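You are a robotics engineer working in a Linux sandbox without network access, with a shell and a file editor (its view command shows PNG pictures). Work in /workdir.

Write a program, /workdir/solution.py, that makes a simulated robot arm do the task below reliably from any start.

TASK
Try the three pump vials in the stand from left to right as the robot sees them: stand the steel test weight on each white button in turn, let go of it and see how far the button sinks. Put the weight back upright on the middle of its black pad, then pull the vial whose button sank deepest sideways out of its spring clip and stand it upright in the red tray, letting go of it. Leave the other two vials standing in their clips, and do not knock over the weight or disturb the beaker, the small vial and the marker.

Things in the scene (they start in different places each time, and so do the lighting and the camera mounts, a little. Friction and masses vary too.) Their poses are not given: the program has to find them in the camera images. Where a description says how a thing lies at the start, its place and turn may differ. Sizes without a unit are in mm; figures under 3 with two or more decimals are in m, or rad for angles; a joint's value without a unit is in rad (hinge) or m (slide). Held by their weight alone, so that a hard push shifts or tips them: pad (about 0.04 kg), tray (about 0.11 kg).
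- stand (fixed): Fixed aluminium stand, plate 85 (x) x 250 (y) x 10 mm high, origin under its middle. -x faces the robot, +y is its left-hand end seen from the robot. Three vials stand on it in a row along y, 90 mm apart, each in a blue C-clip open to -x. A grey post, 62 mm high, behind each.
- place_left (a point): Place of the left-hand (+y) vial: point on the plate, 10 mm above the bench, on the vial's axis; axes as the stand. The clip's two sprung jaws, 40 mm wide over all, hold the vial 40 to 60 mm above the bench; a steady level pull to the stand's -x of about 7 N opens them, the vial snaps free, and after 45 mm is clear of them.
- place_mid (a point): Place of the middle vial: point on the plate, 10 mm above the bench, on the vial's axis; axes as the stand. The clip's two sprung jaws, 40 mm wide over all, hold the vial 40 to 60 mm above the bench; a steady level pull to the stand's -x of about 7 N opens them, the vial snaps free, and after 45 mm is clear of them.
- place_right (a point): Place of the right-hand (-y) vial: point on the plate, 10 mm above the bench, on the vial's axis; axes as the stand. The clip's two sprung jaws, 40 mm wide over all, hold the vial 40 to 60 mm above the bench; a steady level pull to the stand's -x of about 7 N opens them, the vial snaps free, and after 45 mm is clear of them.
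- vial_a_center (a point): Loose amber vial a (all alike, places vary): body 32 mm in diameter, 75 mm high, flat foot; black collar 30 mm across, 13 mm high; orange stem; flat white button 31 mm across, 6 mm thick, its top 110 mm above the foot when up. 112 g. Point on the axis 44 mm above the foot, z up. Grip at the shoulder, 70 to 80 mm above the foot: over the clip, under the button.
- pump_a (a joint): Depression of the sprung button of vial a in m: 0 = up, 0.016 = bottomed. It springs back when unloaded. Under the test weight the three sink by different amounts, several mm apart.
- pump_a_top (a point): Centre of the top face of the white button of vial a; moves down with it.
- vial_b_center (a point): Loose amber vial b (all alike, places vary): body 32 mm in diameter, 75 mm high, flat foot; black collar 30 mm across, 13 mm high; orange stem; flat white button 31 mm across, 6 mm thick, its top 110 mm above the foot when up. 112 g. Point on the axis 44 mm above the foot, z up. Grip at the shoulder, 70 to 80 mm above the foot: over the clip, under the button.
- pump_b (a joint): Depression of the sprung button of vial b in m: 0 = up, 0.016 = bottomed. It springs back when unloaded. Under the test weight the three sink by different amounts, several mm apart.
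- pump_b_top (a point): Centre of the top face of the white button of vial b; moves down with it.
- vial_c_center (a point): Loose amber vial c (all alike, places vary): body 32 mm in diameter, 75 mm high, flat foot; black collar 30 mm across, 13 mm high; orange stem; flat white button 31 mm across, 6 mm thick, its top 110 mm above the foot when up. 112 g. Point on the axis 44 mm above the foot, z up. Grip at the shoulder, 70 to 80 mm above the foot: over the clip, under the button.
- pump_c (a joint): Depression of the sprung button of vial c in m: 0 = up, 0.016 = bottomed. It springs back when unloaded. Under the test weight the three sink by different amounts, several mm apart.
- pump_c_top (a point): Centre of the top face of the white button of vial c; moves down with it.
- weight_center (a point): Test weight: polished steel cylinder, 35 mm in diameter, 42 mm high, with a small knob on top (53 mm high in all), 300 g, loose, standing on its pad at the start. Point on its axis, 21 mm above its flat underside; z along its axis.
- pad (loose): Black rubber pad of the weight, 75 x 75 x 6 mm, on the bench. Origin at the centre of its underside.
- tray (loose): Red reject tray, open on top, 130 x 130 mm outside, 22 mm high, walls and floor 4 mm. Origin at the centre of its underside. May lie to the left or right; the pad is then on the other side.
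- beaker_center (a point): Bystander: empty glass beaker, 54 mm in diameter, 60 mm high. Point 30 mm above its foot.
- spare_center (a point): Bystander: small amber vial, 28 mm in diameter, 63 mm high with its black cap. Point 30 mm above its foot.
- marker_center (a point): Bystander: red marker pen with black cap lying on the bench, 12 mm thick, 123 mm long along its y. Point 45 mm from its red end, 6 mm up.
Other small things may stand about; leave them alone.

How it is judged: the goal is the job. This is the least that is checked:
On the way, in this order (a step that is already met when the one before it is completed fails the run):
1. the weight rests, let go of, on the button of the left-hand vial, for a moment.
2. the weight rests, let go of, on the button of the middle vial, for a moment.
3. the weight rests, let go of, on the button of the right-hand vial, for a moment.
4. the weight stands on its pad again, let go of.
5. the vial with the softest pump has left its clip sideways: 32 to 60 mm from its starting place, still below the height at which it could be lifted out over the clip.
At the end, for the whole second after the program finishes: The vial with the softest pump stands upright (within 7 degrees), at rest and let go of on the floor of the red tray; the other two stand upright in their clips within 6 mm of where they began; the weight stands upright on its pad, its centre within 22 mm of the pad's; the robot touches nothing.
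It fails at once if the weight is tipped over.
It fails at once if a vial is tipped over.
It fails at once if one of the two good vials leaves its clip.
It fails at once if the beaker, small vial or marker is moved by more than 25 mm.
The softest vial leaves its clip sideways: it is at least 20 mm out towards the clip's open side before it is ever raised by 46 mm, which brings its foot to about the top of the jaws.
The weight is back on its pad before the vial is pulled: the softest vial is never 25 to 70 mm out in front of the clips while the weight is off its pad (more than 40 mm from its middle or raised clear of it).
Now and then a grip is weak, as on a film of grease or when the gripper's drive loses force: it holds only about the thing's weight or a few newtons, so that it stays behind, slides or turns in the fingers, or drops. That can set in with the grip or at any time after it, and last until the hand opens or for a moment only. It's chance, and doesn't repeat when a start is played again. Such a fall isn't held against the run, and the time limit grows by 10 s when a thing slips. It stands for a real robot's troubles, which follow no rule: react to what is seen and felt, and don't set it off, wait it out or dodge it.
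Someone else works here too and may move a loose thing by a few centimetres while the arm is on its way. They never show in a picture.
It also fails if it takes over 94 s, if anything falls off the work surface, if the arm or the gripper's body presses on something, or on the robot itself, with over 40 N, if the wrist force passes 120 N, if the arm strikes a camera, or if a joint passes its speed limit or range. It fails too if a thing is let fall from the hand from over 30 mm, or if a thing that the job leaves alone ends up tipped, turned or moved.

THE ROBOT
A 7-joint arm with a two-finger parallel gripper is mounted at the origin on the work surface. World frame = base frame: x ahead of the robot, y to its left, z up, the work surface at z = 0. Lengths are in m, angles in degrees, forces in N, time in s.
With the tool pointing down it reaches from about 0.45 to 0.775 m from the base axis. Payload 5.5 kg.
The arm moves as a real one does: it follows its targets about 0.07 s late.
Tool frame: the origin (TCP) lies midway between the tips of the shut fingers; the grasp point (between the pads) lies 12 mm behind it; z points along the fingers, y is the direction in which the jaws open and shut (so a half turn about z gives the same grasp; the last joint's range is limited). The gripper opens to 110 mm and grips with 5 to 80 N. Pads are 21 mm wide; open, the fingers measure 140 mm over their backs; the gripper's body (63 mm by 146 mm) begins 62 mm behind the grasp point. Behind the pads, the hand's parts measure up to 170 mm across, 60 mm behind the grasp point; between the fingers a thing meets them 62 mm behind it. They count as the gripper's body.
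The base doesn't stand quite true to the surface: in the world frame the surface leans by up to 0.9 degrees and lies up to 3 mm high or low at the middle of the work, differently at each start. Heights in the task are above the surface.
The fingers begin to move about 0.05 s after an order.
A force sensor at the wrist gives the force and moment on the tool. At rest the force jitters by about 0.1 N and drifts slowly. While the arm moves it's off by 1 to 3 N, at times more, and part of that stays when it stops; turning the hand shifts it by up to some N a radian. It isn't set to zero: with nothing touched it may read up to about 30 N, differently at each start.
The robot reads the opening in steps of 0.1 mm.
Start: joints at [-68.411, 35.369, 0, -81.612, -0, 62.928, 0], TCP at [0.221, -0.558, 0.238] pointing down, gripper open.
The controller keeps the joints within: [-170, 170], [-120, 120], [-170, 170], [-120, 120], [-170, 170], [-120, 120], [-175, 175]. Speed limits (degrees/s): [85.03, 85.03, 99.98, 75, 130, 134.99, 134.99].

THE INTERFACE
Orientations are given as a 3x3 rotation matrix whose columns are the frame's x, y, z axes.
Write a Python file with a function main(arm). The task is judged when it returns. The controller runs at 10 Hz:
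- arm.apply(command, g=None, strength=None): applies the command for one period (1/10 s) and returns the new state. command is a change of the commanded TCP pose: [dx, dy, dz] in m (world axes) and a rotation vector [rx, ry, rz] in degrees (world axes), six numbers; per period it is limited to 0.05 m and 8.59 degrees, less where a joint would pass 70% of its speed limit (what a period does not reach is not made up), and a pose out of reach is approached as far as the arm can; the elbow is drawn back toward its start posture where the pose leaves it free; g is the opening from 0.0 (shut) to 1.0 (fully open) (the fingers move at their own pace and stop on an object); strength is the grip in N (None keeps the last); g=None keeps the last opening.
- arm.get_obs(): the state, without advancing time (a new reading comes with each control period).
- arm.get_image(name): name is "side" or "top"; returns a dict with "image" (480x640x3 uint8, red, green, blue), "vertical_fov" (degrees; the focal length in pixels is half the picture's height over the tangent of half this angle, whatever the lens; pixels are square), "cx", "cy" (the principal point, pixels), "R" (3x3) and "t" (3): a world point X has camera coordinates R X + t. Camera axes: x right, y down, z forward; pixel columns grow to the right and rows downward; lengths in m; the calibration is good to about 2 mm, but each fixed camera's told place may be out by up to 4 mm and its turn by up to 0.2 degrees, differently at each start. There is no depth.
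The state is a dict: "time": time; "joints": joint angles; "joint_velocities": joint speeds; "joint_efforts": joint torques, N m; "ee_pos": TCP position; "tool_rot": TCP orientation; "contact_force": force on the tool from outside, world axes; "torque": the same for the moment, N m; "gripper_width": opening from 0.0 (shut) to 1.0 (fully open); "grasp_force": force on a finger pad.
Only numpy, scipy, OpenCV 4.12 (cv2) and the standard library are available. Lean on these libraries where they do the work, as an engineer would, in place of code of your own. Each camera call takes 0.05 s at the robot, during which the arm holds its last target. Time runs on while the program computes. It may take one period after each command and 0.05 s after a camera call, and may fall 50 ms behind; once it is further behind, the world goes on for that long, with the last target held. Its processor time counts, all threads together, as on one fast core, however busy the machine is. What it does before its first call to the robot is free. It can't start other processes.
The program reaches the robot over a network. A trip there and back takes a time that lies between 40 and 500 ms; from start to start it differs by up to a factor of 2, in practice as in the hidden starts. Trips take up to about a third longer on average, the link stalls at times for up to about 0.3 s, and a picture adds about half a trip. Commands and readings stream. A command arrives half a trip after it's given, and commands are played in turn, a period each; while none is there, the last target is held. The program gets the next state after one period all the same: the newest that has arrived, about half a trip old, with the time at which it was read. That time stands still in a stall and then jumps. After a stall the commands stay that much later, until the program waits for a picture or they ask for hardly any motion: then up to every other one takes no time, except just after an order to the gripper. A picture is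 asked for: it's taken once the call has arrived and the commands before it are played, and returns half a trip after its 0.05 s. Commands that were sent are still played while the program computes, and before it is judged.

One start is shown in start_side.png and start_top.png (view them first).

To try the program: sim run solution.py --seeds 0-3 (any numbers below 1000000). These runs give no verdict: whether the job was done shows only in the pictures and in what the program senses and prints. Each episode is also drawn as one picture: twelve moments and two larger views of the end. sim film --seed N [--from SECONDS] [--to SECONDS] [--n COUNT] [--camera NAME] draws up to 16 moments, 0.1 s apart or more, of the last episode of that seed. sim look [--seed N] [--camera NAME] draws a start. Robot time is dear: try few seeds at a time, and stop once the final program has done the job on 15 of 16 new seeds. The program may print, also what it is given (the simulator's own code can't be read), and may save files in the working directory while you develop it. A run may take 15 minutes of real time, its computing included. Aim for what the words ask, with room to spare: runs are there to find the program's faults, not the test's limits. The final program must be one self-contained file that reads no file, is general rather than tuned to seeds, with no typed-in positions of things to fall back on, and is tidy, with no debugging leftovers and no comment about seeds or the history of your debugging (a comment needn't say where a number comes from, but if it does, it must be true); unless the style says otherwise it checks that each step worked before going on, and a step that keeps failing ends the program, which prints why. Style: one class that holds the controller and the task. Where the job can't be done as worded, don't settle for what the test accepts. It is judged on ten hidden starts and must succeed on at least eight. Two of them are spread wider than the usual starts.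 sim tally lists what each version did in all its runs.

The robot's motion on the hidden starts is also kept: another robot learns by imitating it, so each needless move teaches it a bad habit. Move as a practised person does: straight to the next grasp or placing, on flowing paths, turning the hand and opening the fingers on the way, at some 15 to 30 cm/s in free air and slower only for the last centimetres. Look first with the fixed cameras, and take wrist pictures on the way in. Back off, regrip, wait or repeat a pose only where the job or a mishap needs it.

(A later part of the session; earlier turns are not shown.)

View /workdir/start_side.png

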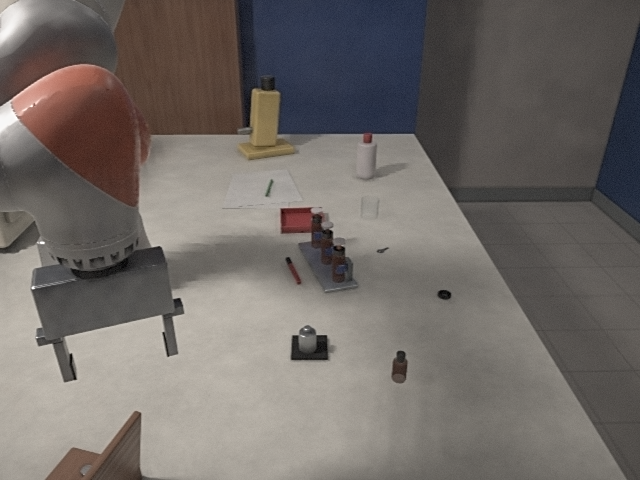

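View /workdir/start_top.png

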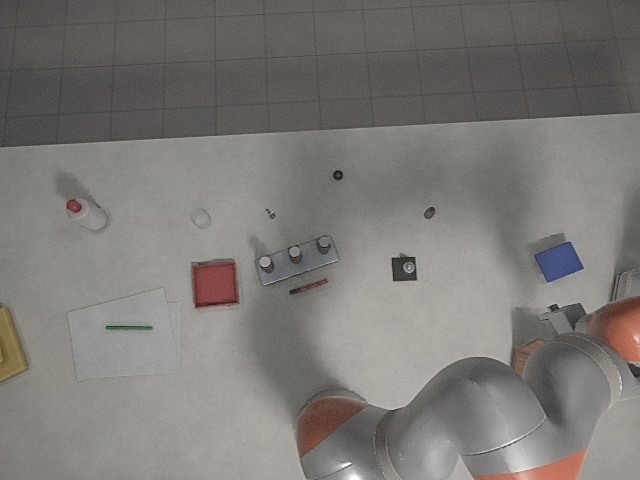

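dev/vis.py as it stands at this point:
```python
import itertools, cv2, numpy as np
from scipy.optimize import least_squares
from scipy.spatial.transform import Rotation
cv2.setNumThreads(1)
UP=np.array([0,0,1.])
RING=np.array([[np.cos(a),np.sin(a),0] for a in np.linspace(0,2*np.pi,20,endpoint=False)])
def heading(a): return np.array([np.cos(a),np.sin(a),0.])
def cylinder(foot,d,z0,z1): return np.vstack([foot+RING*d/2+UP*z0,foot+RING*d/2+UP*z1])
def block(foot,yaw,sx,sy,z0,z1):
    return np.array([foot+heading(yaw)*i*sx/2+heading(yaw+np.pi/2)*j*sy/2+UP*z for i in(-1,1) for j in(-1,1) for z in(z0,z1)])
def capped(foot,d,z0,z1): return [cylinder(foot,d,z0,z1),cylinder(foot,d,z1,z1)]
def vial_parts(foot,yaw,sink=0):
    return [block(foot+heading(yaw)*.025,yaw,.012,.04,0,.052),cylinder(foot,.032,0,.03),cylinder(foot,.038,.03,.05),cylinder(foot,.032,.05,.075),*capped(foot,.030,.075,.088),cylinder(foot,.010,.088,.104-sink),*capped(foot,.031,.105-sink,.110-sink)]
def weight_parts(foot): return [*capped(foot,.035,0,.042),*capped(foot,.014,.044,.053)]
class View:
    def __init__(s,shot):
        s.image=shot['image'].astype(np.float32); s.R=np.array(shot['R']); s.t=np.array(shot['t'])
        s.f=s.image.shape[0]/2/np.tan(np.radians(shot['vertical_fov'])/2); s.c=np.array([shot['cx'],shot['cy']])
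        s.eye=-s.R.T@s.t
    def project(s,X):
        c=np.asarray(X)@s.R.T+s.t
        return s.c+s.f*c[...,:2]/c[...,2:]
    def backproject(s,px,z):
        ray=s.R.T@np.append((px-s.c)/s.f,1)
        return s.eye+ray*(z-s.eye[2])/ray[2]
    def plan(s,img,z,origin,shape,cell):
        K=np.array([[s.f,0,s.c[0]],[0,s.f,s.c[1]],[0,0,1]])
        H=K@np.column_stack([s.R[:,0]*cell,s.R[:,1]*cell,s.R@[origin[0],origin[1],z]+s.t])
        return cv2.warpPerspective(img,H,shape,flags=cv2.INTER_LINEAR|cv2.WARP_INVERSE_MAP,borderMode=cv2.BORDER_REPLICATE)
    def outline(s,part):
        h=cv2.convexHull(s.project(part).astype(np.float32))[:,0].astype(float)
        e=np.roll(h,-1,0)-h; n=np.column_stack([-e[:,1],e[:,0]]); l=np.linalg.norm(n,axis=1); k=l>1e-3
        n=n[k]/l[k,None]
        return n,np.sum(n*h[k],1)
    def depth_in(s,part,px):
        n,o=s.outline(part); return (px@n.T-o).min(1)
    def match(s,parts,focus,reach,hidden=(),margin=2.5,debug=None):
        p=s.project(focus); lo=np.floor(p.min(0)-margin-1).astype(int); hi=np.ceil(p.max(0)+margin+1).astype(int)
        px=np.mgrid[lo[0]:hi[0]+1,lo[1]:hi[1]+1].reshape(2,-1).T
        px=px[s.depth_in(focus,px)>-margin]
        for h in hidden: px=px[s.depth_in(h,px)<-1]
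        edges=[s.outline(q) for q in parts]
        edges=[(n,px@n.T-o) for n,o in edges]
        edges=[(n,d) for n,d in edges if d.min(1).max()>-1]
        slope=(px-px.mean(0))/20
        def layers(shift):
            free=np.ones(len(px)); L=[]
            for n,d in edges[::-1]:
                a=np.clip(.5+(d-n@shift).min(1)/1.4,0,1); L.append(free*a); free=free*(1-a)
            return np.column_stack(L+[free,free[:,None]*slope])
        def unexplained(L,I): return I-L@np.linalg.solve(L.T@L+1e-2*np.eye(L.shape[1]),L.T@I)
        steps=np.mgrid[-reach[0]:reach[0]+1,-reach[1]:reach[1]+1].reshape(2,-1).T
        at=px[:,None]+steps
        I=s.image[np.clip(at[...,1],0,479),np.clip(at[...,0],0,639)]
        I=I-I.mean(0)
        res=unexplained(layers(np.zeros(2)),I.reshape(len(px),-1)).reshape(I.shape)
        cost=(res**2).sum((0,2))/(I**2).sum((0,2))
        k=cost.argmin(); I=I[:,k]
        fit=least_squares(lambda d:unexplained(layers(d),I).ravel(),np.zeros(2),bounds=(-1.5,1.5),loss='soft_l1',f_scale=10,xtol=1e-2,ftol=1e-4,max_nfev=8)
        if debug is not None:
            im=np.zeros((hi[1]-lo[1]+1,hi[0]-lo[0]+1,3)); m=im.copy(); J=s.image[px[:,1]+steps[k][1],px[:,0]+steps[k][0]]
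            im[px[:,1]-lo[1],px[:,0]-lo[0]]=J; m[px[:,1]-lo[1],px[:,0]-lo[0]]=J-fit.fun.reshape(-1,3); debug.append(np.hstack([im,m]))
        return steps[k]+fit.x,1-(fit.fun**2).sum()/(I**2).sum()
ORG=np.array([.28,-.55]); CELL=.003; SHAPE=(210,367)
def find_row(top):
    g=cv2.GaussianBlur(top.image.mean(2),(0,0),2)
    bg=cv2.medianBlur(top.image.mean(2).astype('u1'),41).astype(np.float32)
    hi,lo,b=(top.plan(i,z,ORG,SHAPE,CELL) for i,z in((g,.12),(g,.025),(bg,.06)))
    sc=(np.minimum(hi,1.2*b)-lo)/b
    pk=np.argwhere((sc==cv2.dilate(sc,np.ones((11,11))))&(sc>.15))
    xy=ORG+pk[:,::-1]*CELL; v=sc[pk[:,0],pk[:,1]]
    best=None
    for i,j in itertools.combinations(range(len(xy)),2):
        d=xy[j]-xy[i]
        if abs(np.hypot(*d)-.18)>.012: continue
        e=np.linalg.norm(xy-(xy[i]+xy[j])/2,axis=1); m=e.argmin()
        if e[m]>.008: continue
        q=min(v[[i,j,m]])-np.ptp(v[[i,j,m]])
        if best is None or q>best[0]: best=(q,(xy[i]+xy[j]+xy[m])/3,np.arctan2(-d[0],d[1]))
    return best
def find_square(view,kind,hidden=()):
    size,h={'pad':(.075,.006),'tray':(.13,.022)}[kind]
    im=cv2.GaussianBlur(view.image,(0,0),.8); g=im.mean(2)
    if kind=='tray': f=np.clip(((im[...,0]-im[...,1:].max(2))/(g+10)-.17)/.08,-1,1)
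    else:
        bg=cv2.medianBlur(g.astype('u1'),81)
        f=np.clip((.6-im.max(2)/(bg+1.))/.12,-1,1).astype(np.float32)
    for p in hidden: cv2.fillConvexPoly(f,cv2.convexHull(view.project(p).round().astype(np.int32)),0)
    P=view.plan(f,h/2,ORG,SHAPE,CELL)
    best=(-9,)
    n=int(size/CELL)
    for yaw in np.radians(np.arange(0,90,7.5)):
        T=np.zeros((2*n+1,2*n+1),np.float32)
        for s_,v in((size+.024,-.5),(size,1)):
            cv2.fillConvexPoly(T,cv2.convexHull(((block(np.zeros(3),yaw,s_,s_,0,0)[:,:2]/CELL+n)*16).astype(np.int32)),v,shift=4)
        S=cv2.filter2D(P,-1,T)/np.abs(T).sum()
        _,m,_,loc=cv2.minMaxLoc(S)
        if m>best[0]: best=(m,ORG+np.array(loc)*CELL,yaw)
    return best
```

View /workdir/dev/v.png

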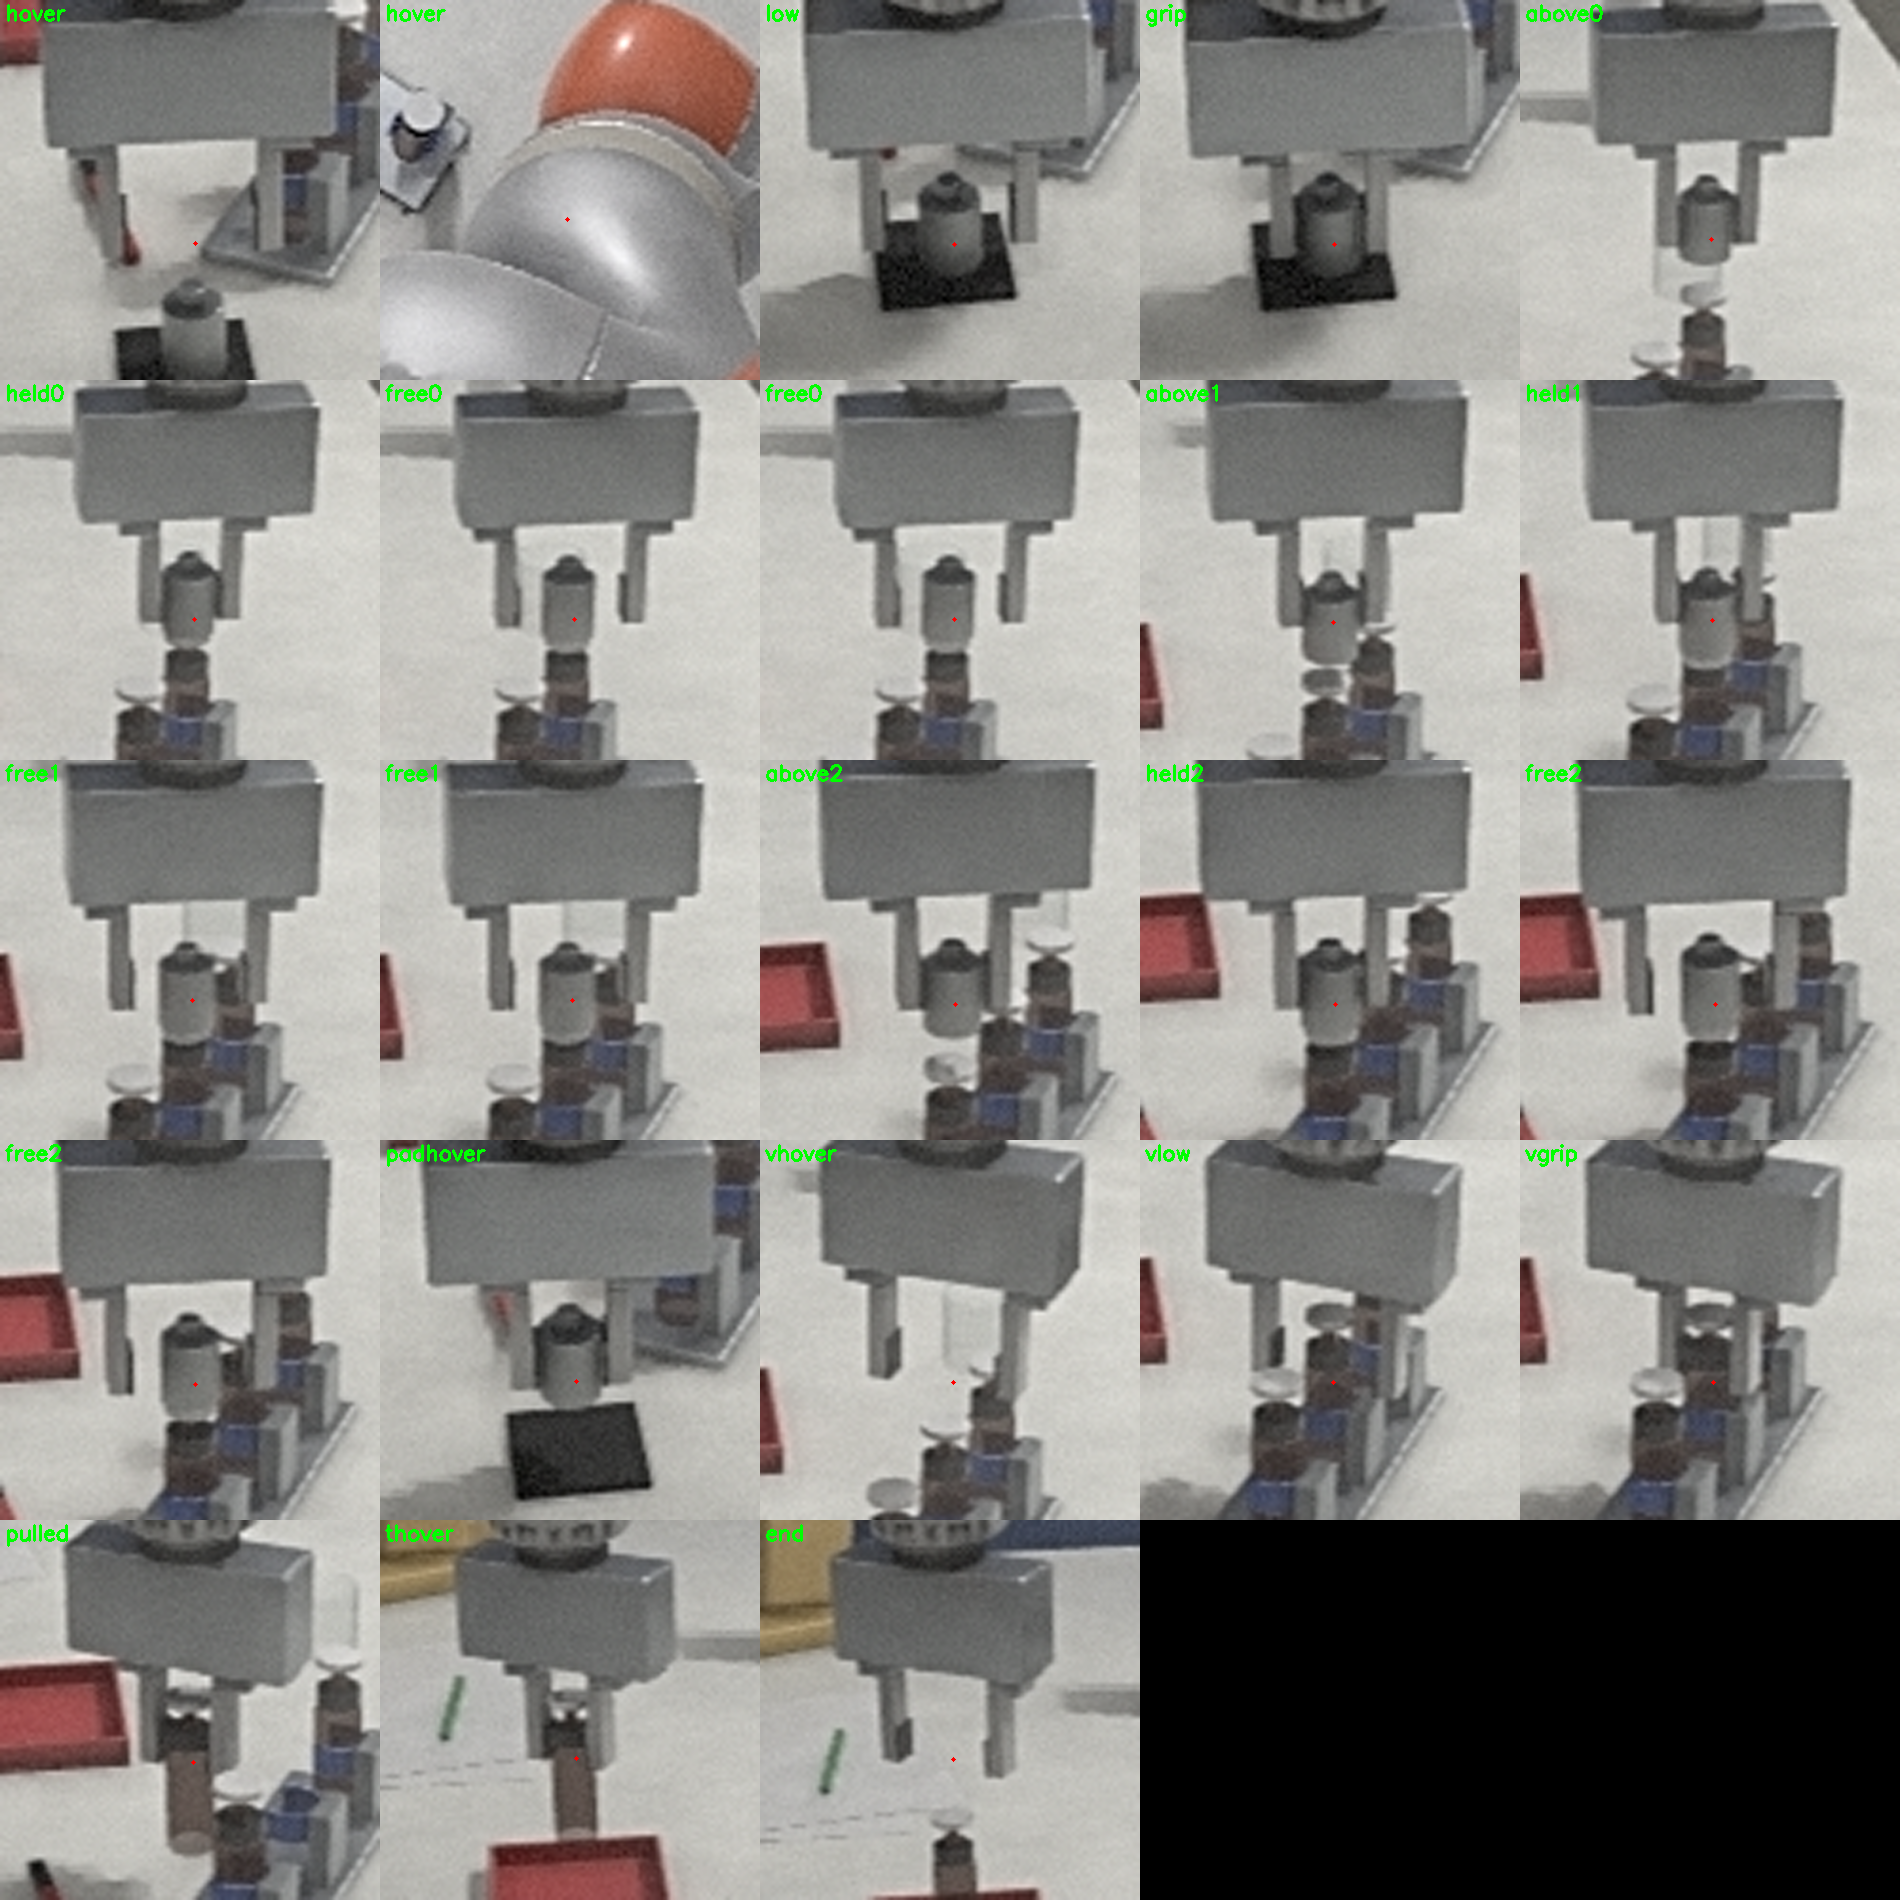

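```bash
cd /workdir; cat > dev/t3.py <<'E'
import sys,pickle,glob; sys.path.insert(0,'dev')
from vis import *
from scipy.optimize import minimize
np.set_printoptions(precision=2,suppress=True,linewidth=200)
log,shots=pickle.load(open('dev/ex/e1_596.pkl','rb'))
def hand(p,a,w,g):
    z0,z1,th,fw,pt,tip=g*1e-3
    P=[]
    for s in(-1,1):
        P+= [block(p+heading(a)*s*(w/2+pt/2),a,pt,.021,0,.027),block(p+heading(a)*s*(w/2+pt+th/2),a,th,fw,tip,z0)]
    return P+[block(p,a,.146,.063,z0,z1),block(p,a,.146,.063,z1,z1)]
S=[(View(im),o) for tag,c,im,o,p in shots if tag in('end','above0','free0','held0')]
def cost(g,pr=False):
    c=0
    for v,o in S:
        a=np.arctan2(o['tool_rot'][1,1],o['tool_rot'][0,1]);p=o['ee_pos']
        h=hand(p,a,o['gripper_width']*.11,g)
        hid=[cylinder(p,.034,-.05,.06)]
        s,q=v.match(h,np.vstack([block(p,a,.146,.063,.07,.13),block(p,a,.1,.02,0,.01)]),(3,3),hid); c-=q
        if pr: print(s,q)
    return c
g=np.array([74,146,12,21,3,0.]); cost(g,1)
r=minimize(cost,g,method='Nelder-Mead',options=dict(maxfev=150,initial_simplex=np.vstack([g,g+2*np.eye(6)]))); print(r.x); cost(r.x,1)
# weight and plate
D=[]
for f in sorted(glob.glob('dev/caps/s*.pkl'))[1:13]:
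    d=pickle.load(open(f,'rb')); top=View(d['top'][0]); side=View(d['side'][0]); pad=find_square(top,'pad'); pf=np.append(pad[1],0); w=pf+.006*UP
    s,sc=top.match(weight_parts(w),cylinder(w,.035,0,.042),(5,5),margin=2); w=top.backproject(top.project(w+.042*UP)+s,.048)-.042*UP
    D.append((top,side,w,block(pf,pad[2],.075,.075,0,.006),find_row(top)))
def wc(g):
    kd,k0,td,kt=g*1e-3
    return -sum(v.match([pp,cylinder(w,.035,0,.042),cylinder(w,td,.042,.042),cylinder(w,kd,k0,.053),cylinder(w,kt,.053,.053)],cylinder(w,.035,0,.053),r)[1] for t,s,w,pp,_ in D for v,r in((s,(5,4)),(t,(1,1))))
g=np.array([14,44,35,14.]); r=minimize(wc,g,method='Nelder-Mead',options=dict(maxfev=80,initial_simplex=np.vstack([g,g-2*np.eye(4)]))); print(wc(g),r.fun,r.x)
for off in(-.006,-.009,-.012,-.015,-.018):
    c=0
    for t,s,w,pp,(q,ce,yaw) in D:
        ce=np.append(ce,0); pl=block(ce+heading(yaw)*off,yaw,.085,.25,0,.01)
        c+=t.match([pl,block(ce+heading(yaw)*off,yaw,.085,.25,.01,.01)]+sum((vial_parts(ce+.01*UP+heading(yaw+np.pi/2)*k,yaw) for k in(.09,0,-.09)),[]),pl,(2,2))[1]
    print(off,c)
E
OMP_NUM_THREADS=1 python3 dev/t3.py
```

```text
[-1.76 -1.47] 0.8380001456210981
[-1.61 -2.5 ] 0.8397879462251586
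[-1.25 -0.96] 0.8049984383988247
[-1.26 -0.97] 0.8055669336386514
[-1.54  0.92] 0.7910560203382611
[ 77.04 148.15  10.27  20.35   4.1   -0.89]
[-1.74 -0.63] 0.8594419311773983
[-1.55 -2.08] 0.8535232360988333
[-1.31 -0.74] 0.8287427041894286
[-1.33 -0.75] 0.8292687937993636
[-1.46  1.08] 0.8164669975521542
-20.14022069246952 -20.259785230600485 [16.77 40.38 35.09 15.85]
-0.006 8.163750681603952
-0.009 8.057779521409882
-0.012 7.951525247036819
-0.015 7.914784271702087
-0.018 7.885888825148225
```

```bash
cd /workdir; python3 - <<'E'
s=open('dev/vis.py').read()
s=s.replace("margin=2.5,debug=None):","margin=2.5,debug=None,backdrop=None):")
s=s.replace("""        cost=(res**2).sum((0,2))/(I**2).sum((0,2))
""","""        cost=(res**2).sum((0,2))
        if backdrop is not None:
            L=layers(np.zeros(2)); Bk=backdrop[np.clip(at[...,1],0,479),np.clip(at[...,0],0,639)]
            Bk=Bk-Bk.mean(0)
            bres=unexplained(L,(Bk*L[:,-3,None,None]).reshape(len(px),-1)).reshape(I.shape)
            cost-=np.maximum((res*bres).sum((0,2)),0)**2/((bres**2).sum((0,2))+1)
        cost/=(I**2).sum((0,2))
""")
s=s.replace("""        fit=least_squares(lambda d:unexplained(layers(d),I).ravel(),""","""        def resid(d):
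            L=layers(d); r=unexplained(L,I).ravel()
            if backdrop is None: return r
            b=unexplained(L,Bk[:,k]*L[:,-3,None]).ravel()
            return r-b*max(r@b,0)/(b@b+1)
        fit=least_squares(resid,""")
open('dev/vis.py','w').write(s)
E
cat > dev/t3.py <<'E'
import sys,pickle,glob,time; sys.path.insert(0,'dev')
from vis import *
from scipy.optimize import minimize
np.set_printoptions(precision=2,suppress=True,linewidth=200)
log,shots=pickle.load(open('dev/ex/e1_596.pkl','rb'))
back=View(shots[1][2]).image
def hand(p,a,w,g):
    z0,z1,th,fw,pt,tip=g*1e-3
    P=[]
    for s in(-1,1):
        P+= [block(p+heading(a)*s*(w/2+pt/2),a,pt,.021,0,.027),block(p+heading(a)*s*(w/2+pt+th/2),a,th,fw,tip,z0)]
    return P+[block(p,a,.146,.063,z0,z1),block(p,a,.146,.063,z1,z1)]
S=[(View(im),o) for tag,c,im,o,p in shots if tag in('end','hover','vhover','free0','free2') and c=='side']
def cost(g,pr=False):
    c=0; dbg=[]
    for v,o in S:
        a=np.arctan2(o['tool_rot'][1,1],o['tool_rot'][0,1]);p=o['ee_pos']
        h=hand(p,a,o['gripper_width']*.11,g)
        hid=[cylinder(p,.036,-.05,.06)]; t=time.time()
        s,q=v.match(h,np.vstack([block(p,a,.146,.063,.07,.11),block(p,a,.1,.02,0,.01)]),(3,3),hid,backdrop=back,debug=dbg); c-=q
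        if pr: print(s,q,time.time()-t)
    if pr:
        r=np.zeros((240,480,3))
        for i,im in enumerate(dbg[:7]): r[i//3*80:,i%3*160:][:min(80,im.shape[0]),:min(160,im.shape[1])]=im[:80,:160]
        cv2.imwrite('dev/v.png',cv2.resize(np.clip(r*1.3,0,255).astype('u1'),None,fx=4,fy=4,interpolation=cv2.INTER_NEAREST)[:,:,::-1])
    return c
g=np.array([74,146,12,21,3,0.]); cost(g,1)
r=minimize(cost,g,method='Nelder-Mead',options=dict(maxfev=150,initial_simplex=np.vstack([g,g+2*np.eye(6)]))); print(r.x); cost(r.x,1)
E
OMP_NUM_THREADS=1 python3 dev/t3.py
```

View /workdir/dev/v.png

```text
[-1.48 -2.66] 0.838864580083687 0.0934135913848877
[-1.3  -0.76] 0.8305528104482933 0.055701255798339844
[-1.31 -0.75] 0.830869474914332 0.060189247131347656
[-1.39 -1.71] 0.8606615656902222 0.08665180206298828
[-1.41 -1.75] 0.8623715046941043 0.08665919303894043
[-1.66 -0.98] 0.8276077489282386 0.07376265525817871
[-1.42  0.95] 0.8364969478107764 0.05117940902709961
[ 80.7  141.74  11.3   18.38   3.41   2.56]
[-1.36  0.17] 0.899098625441291 0.06317353248596191
[-1.33  0.62] 0.8494282694607265 0.060945749282836914
[-1.33  0.61] 0.8499376184433082 0.05141735076904297
[-1.42  0.31] 0.8962070865208649 0.09958481788635254
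[-1.42  0.31] 0.8972177413397914 0.0819694995880127
[-1.66  0.66] 0.8426857353405274 0.059584617614746094
[-1.33  2.11] 0.8460588072890741 0.0409548282623291
```

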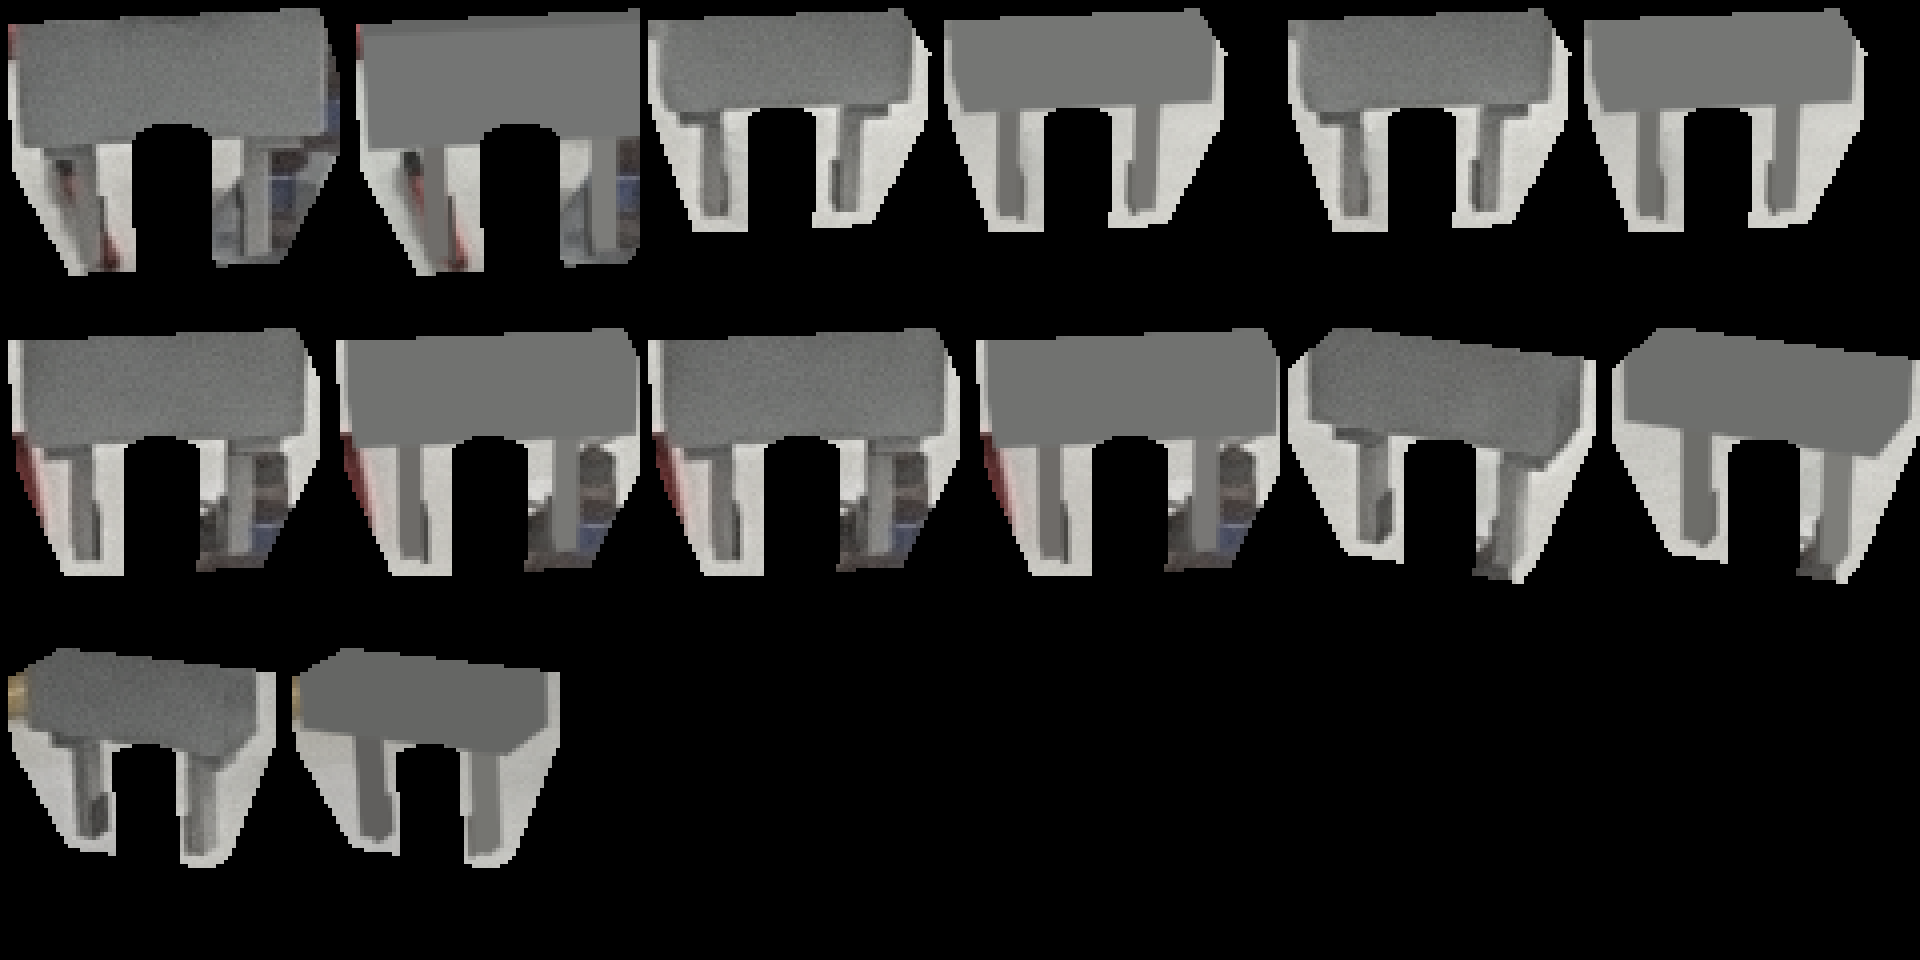

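```bash
cd /workdir; cat > dev/t4.py <<'E'
import sys,pickle,glob,time; sys.path.insert(0,'dev')
from vis import *
from scipy.optimize import minimize
np.set_printoptions(precision=2,suppress=True,linewidth=200)
def hand(p,a,w,g):
    z0,th,fw,pt,c0,cl,cw,bx,by,ph=g*1e-3
    P=[]
    for s in(1,-1):
        P+= [block(p+heading(a)*s*(w/2+pt/2),a,pt,.021,0,ph),block(p+heading(a)*s*(w/2+pt+th/2),a,th,fw,0,z0),block(p+heading(a)*s*(w/2+pt+cl/2),a,cl,cw,c0,z0)]
    return P+[block(p,a,bx,by,z0,.15)]
S=[]
for f in sorted(glob.glob('dev/caps/s*.pkl'))[:4]:
    d=pickle.load(open(f,'rb')); S.append((View(d['side'][0]),d['obs'],None))
log,shots=pickle.load(open('dev/ex/e1_596.pkl','rb'))
back=View(shots[1][2]).image
S+=[(View(im),o,back) for tag,c,im,o,p in shots if tag in('hover','vhover','free0','free2','low','vlow') and c=='side']
def cost(g,pr=False):
    c=0; dbg=[]
    for v,o,b in (S if pr else S[:3]+S[4:7]+S[10:11]):
        a=np.arctan2(o['tool_rot'][1,1],o['tool_rot'][0,1]);p=o['ee_pos']
        h=hand(p,a,o['gripper_width']*.11,g)
        hid=[cylinder(p,.036 if b is not None else .08,-.05,.06)]; t=time.time()
        s,q=v.match(h,np.vstack([block(p,a,.17 if b is None else .146,.063,.07,.095),block(p,a,.14 if b is None else .1,.02,0,.01)]),(5,5) if b is None else (2,2),hid,backdrop=b,debug=dbg); c-=q
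        if pr: print(s,q,time.time()-t)
    if pr:
        r=np.zeros((400,680,3))
        for i,im in enumerate(dbg[:3]+dbg[4:7]): r[i//2*130:,i%2*340:][:min(130,im.shape[0]),:min(340,im.shape[1])]=im[:130,:340]
        cv2.imwrite('dev/v.png',cv2.resize(np.clip(r*1.3,0,255).astype('u1'),None,fx=2.8,fy=2.8,interpolation=cv2.INTER_NEAREST)[:,:,::-1])
    return c
g=np.array([79,11.3,19,3.4,72,27,30,146,63,27.]); cost(g,1)
r=minimize(cost,g,method='Nelder-Mead',options=dict(maxfev=300,initial_simplex=np.vstack([g,g+2*np.eye(10)]))); print(r.x); cost(r.x,1)
E
OMP_NUM_THREADS=1 python3 dev/t4.py
```

View /workdir/dev/v.png

```text
[0.08 0.5 ] 0.7223304836102485 0.274829626083374
[1.66 1.25] 0.7191440153065561 0.18486952781677246
[3.19 0.29] 0.816696970304728 0.17839479446411133
[1.8  0.99] 0.7859794437466875 0.2703266143798828
[-1.4  -0.62] 0.8986673767141955 0.06255412101745605
[-1.16 -2.21] 0.915177855212674 0.06742048263549805
[-1.31  0.07] 0.8625128235227507 0.058397769927978516
[-1.31  0.08] 0.8636503577398217 0.0648963451385498
[-1.43 -0.41] 0.9002299374798405 0.07647705078125
[-1.43 -0.4 ] 0.9011456630888068 0.06701326370239258
[-1.67  0.15] 0.8513927935849478 0.07198500633239746
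[-1.31 -0.26] 0.8011483937234211 0.04296445846557617
[ 78.27  10.45  22.25   3.74  64.43  24.24  30.53 142.78  55.77  25.  ]
[0.42 0.42] 0.7359224363846038 0.1929013729095459
[1.51 1.25] 0.794192310329491 0.17806529998779297
[ 3.11 -0.16] 0.901675688126079 0.17029094696044922
[1.69 0.53] 0.8828790422445739 0.2405858039855957
[-1.36 -0.13] 0.9202197170111487 0.0579068660736084
[-1.3  -2.31] 0.933922117584663 0.05553269386291504
[-1.42  0.11] 0.958521144517553 0.04853200912475586
[-1.43  0.1 ] 0.9591046412085042 0.04474520683288574
[-1.48 -0.19] 0.9593803348701251 0.04248476028442383
[-1.48 -0.18] 0.9597726062014641 0.04286003112792969
[-1.63  0.13] 0.9390649692032479 0.05053305625915527
[-1.13 -0.58] 0.8995283052095306 0.03977799415588379
```

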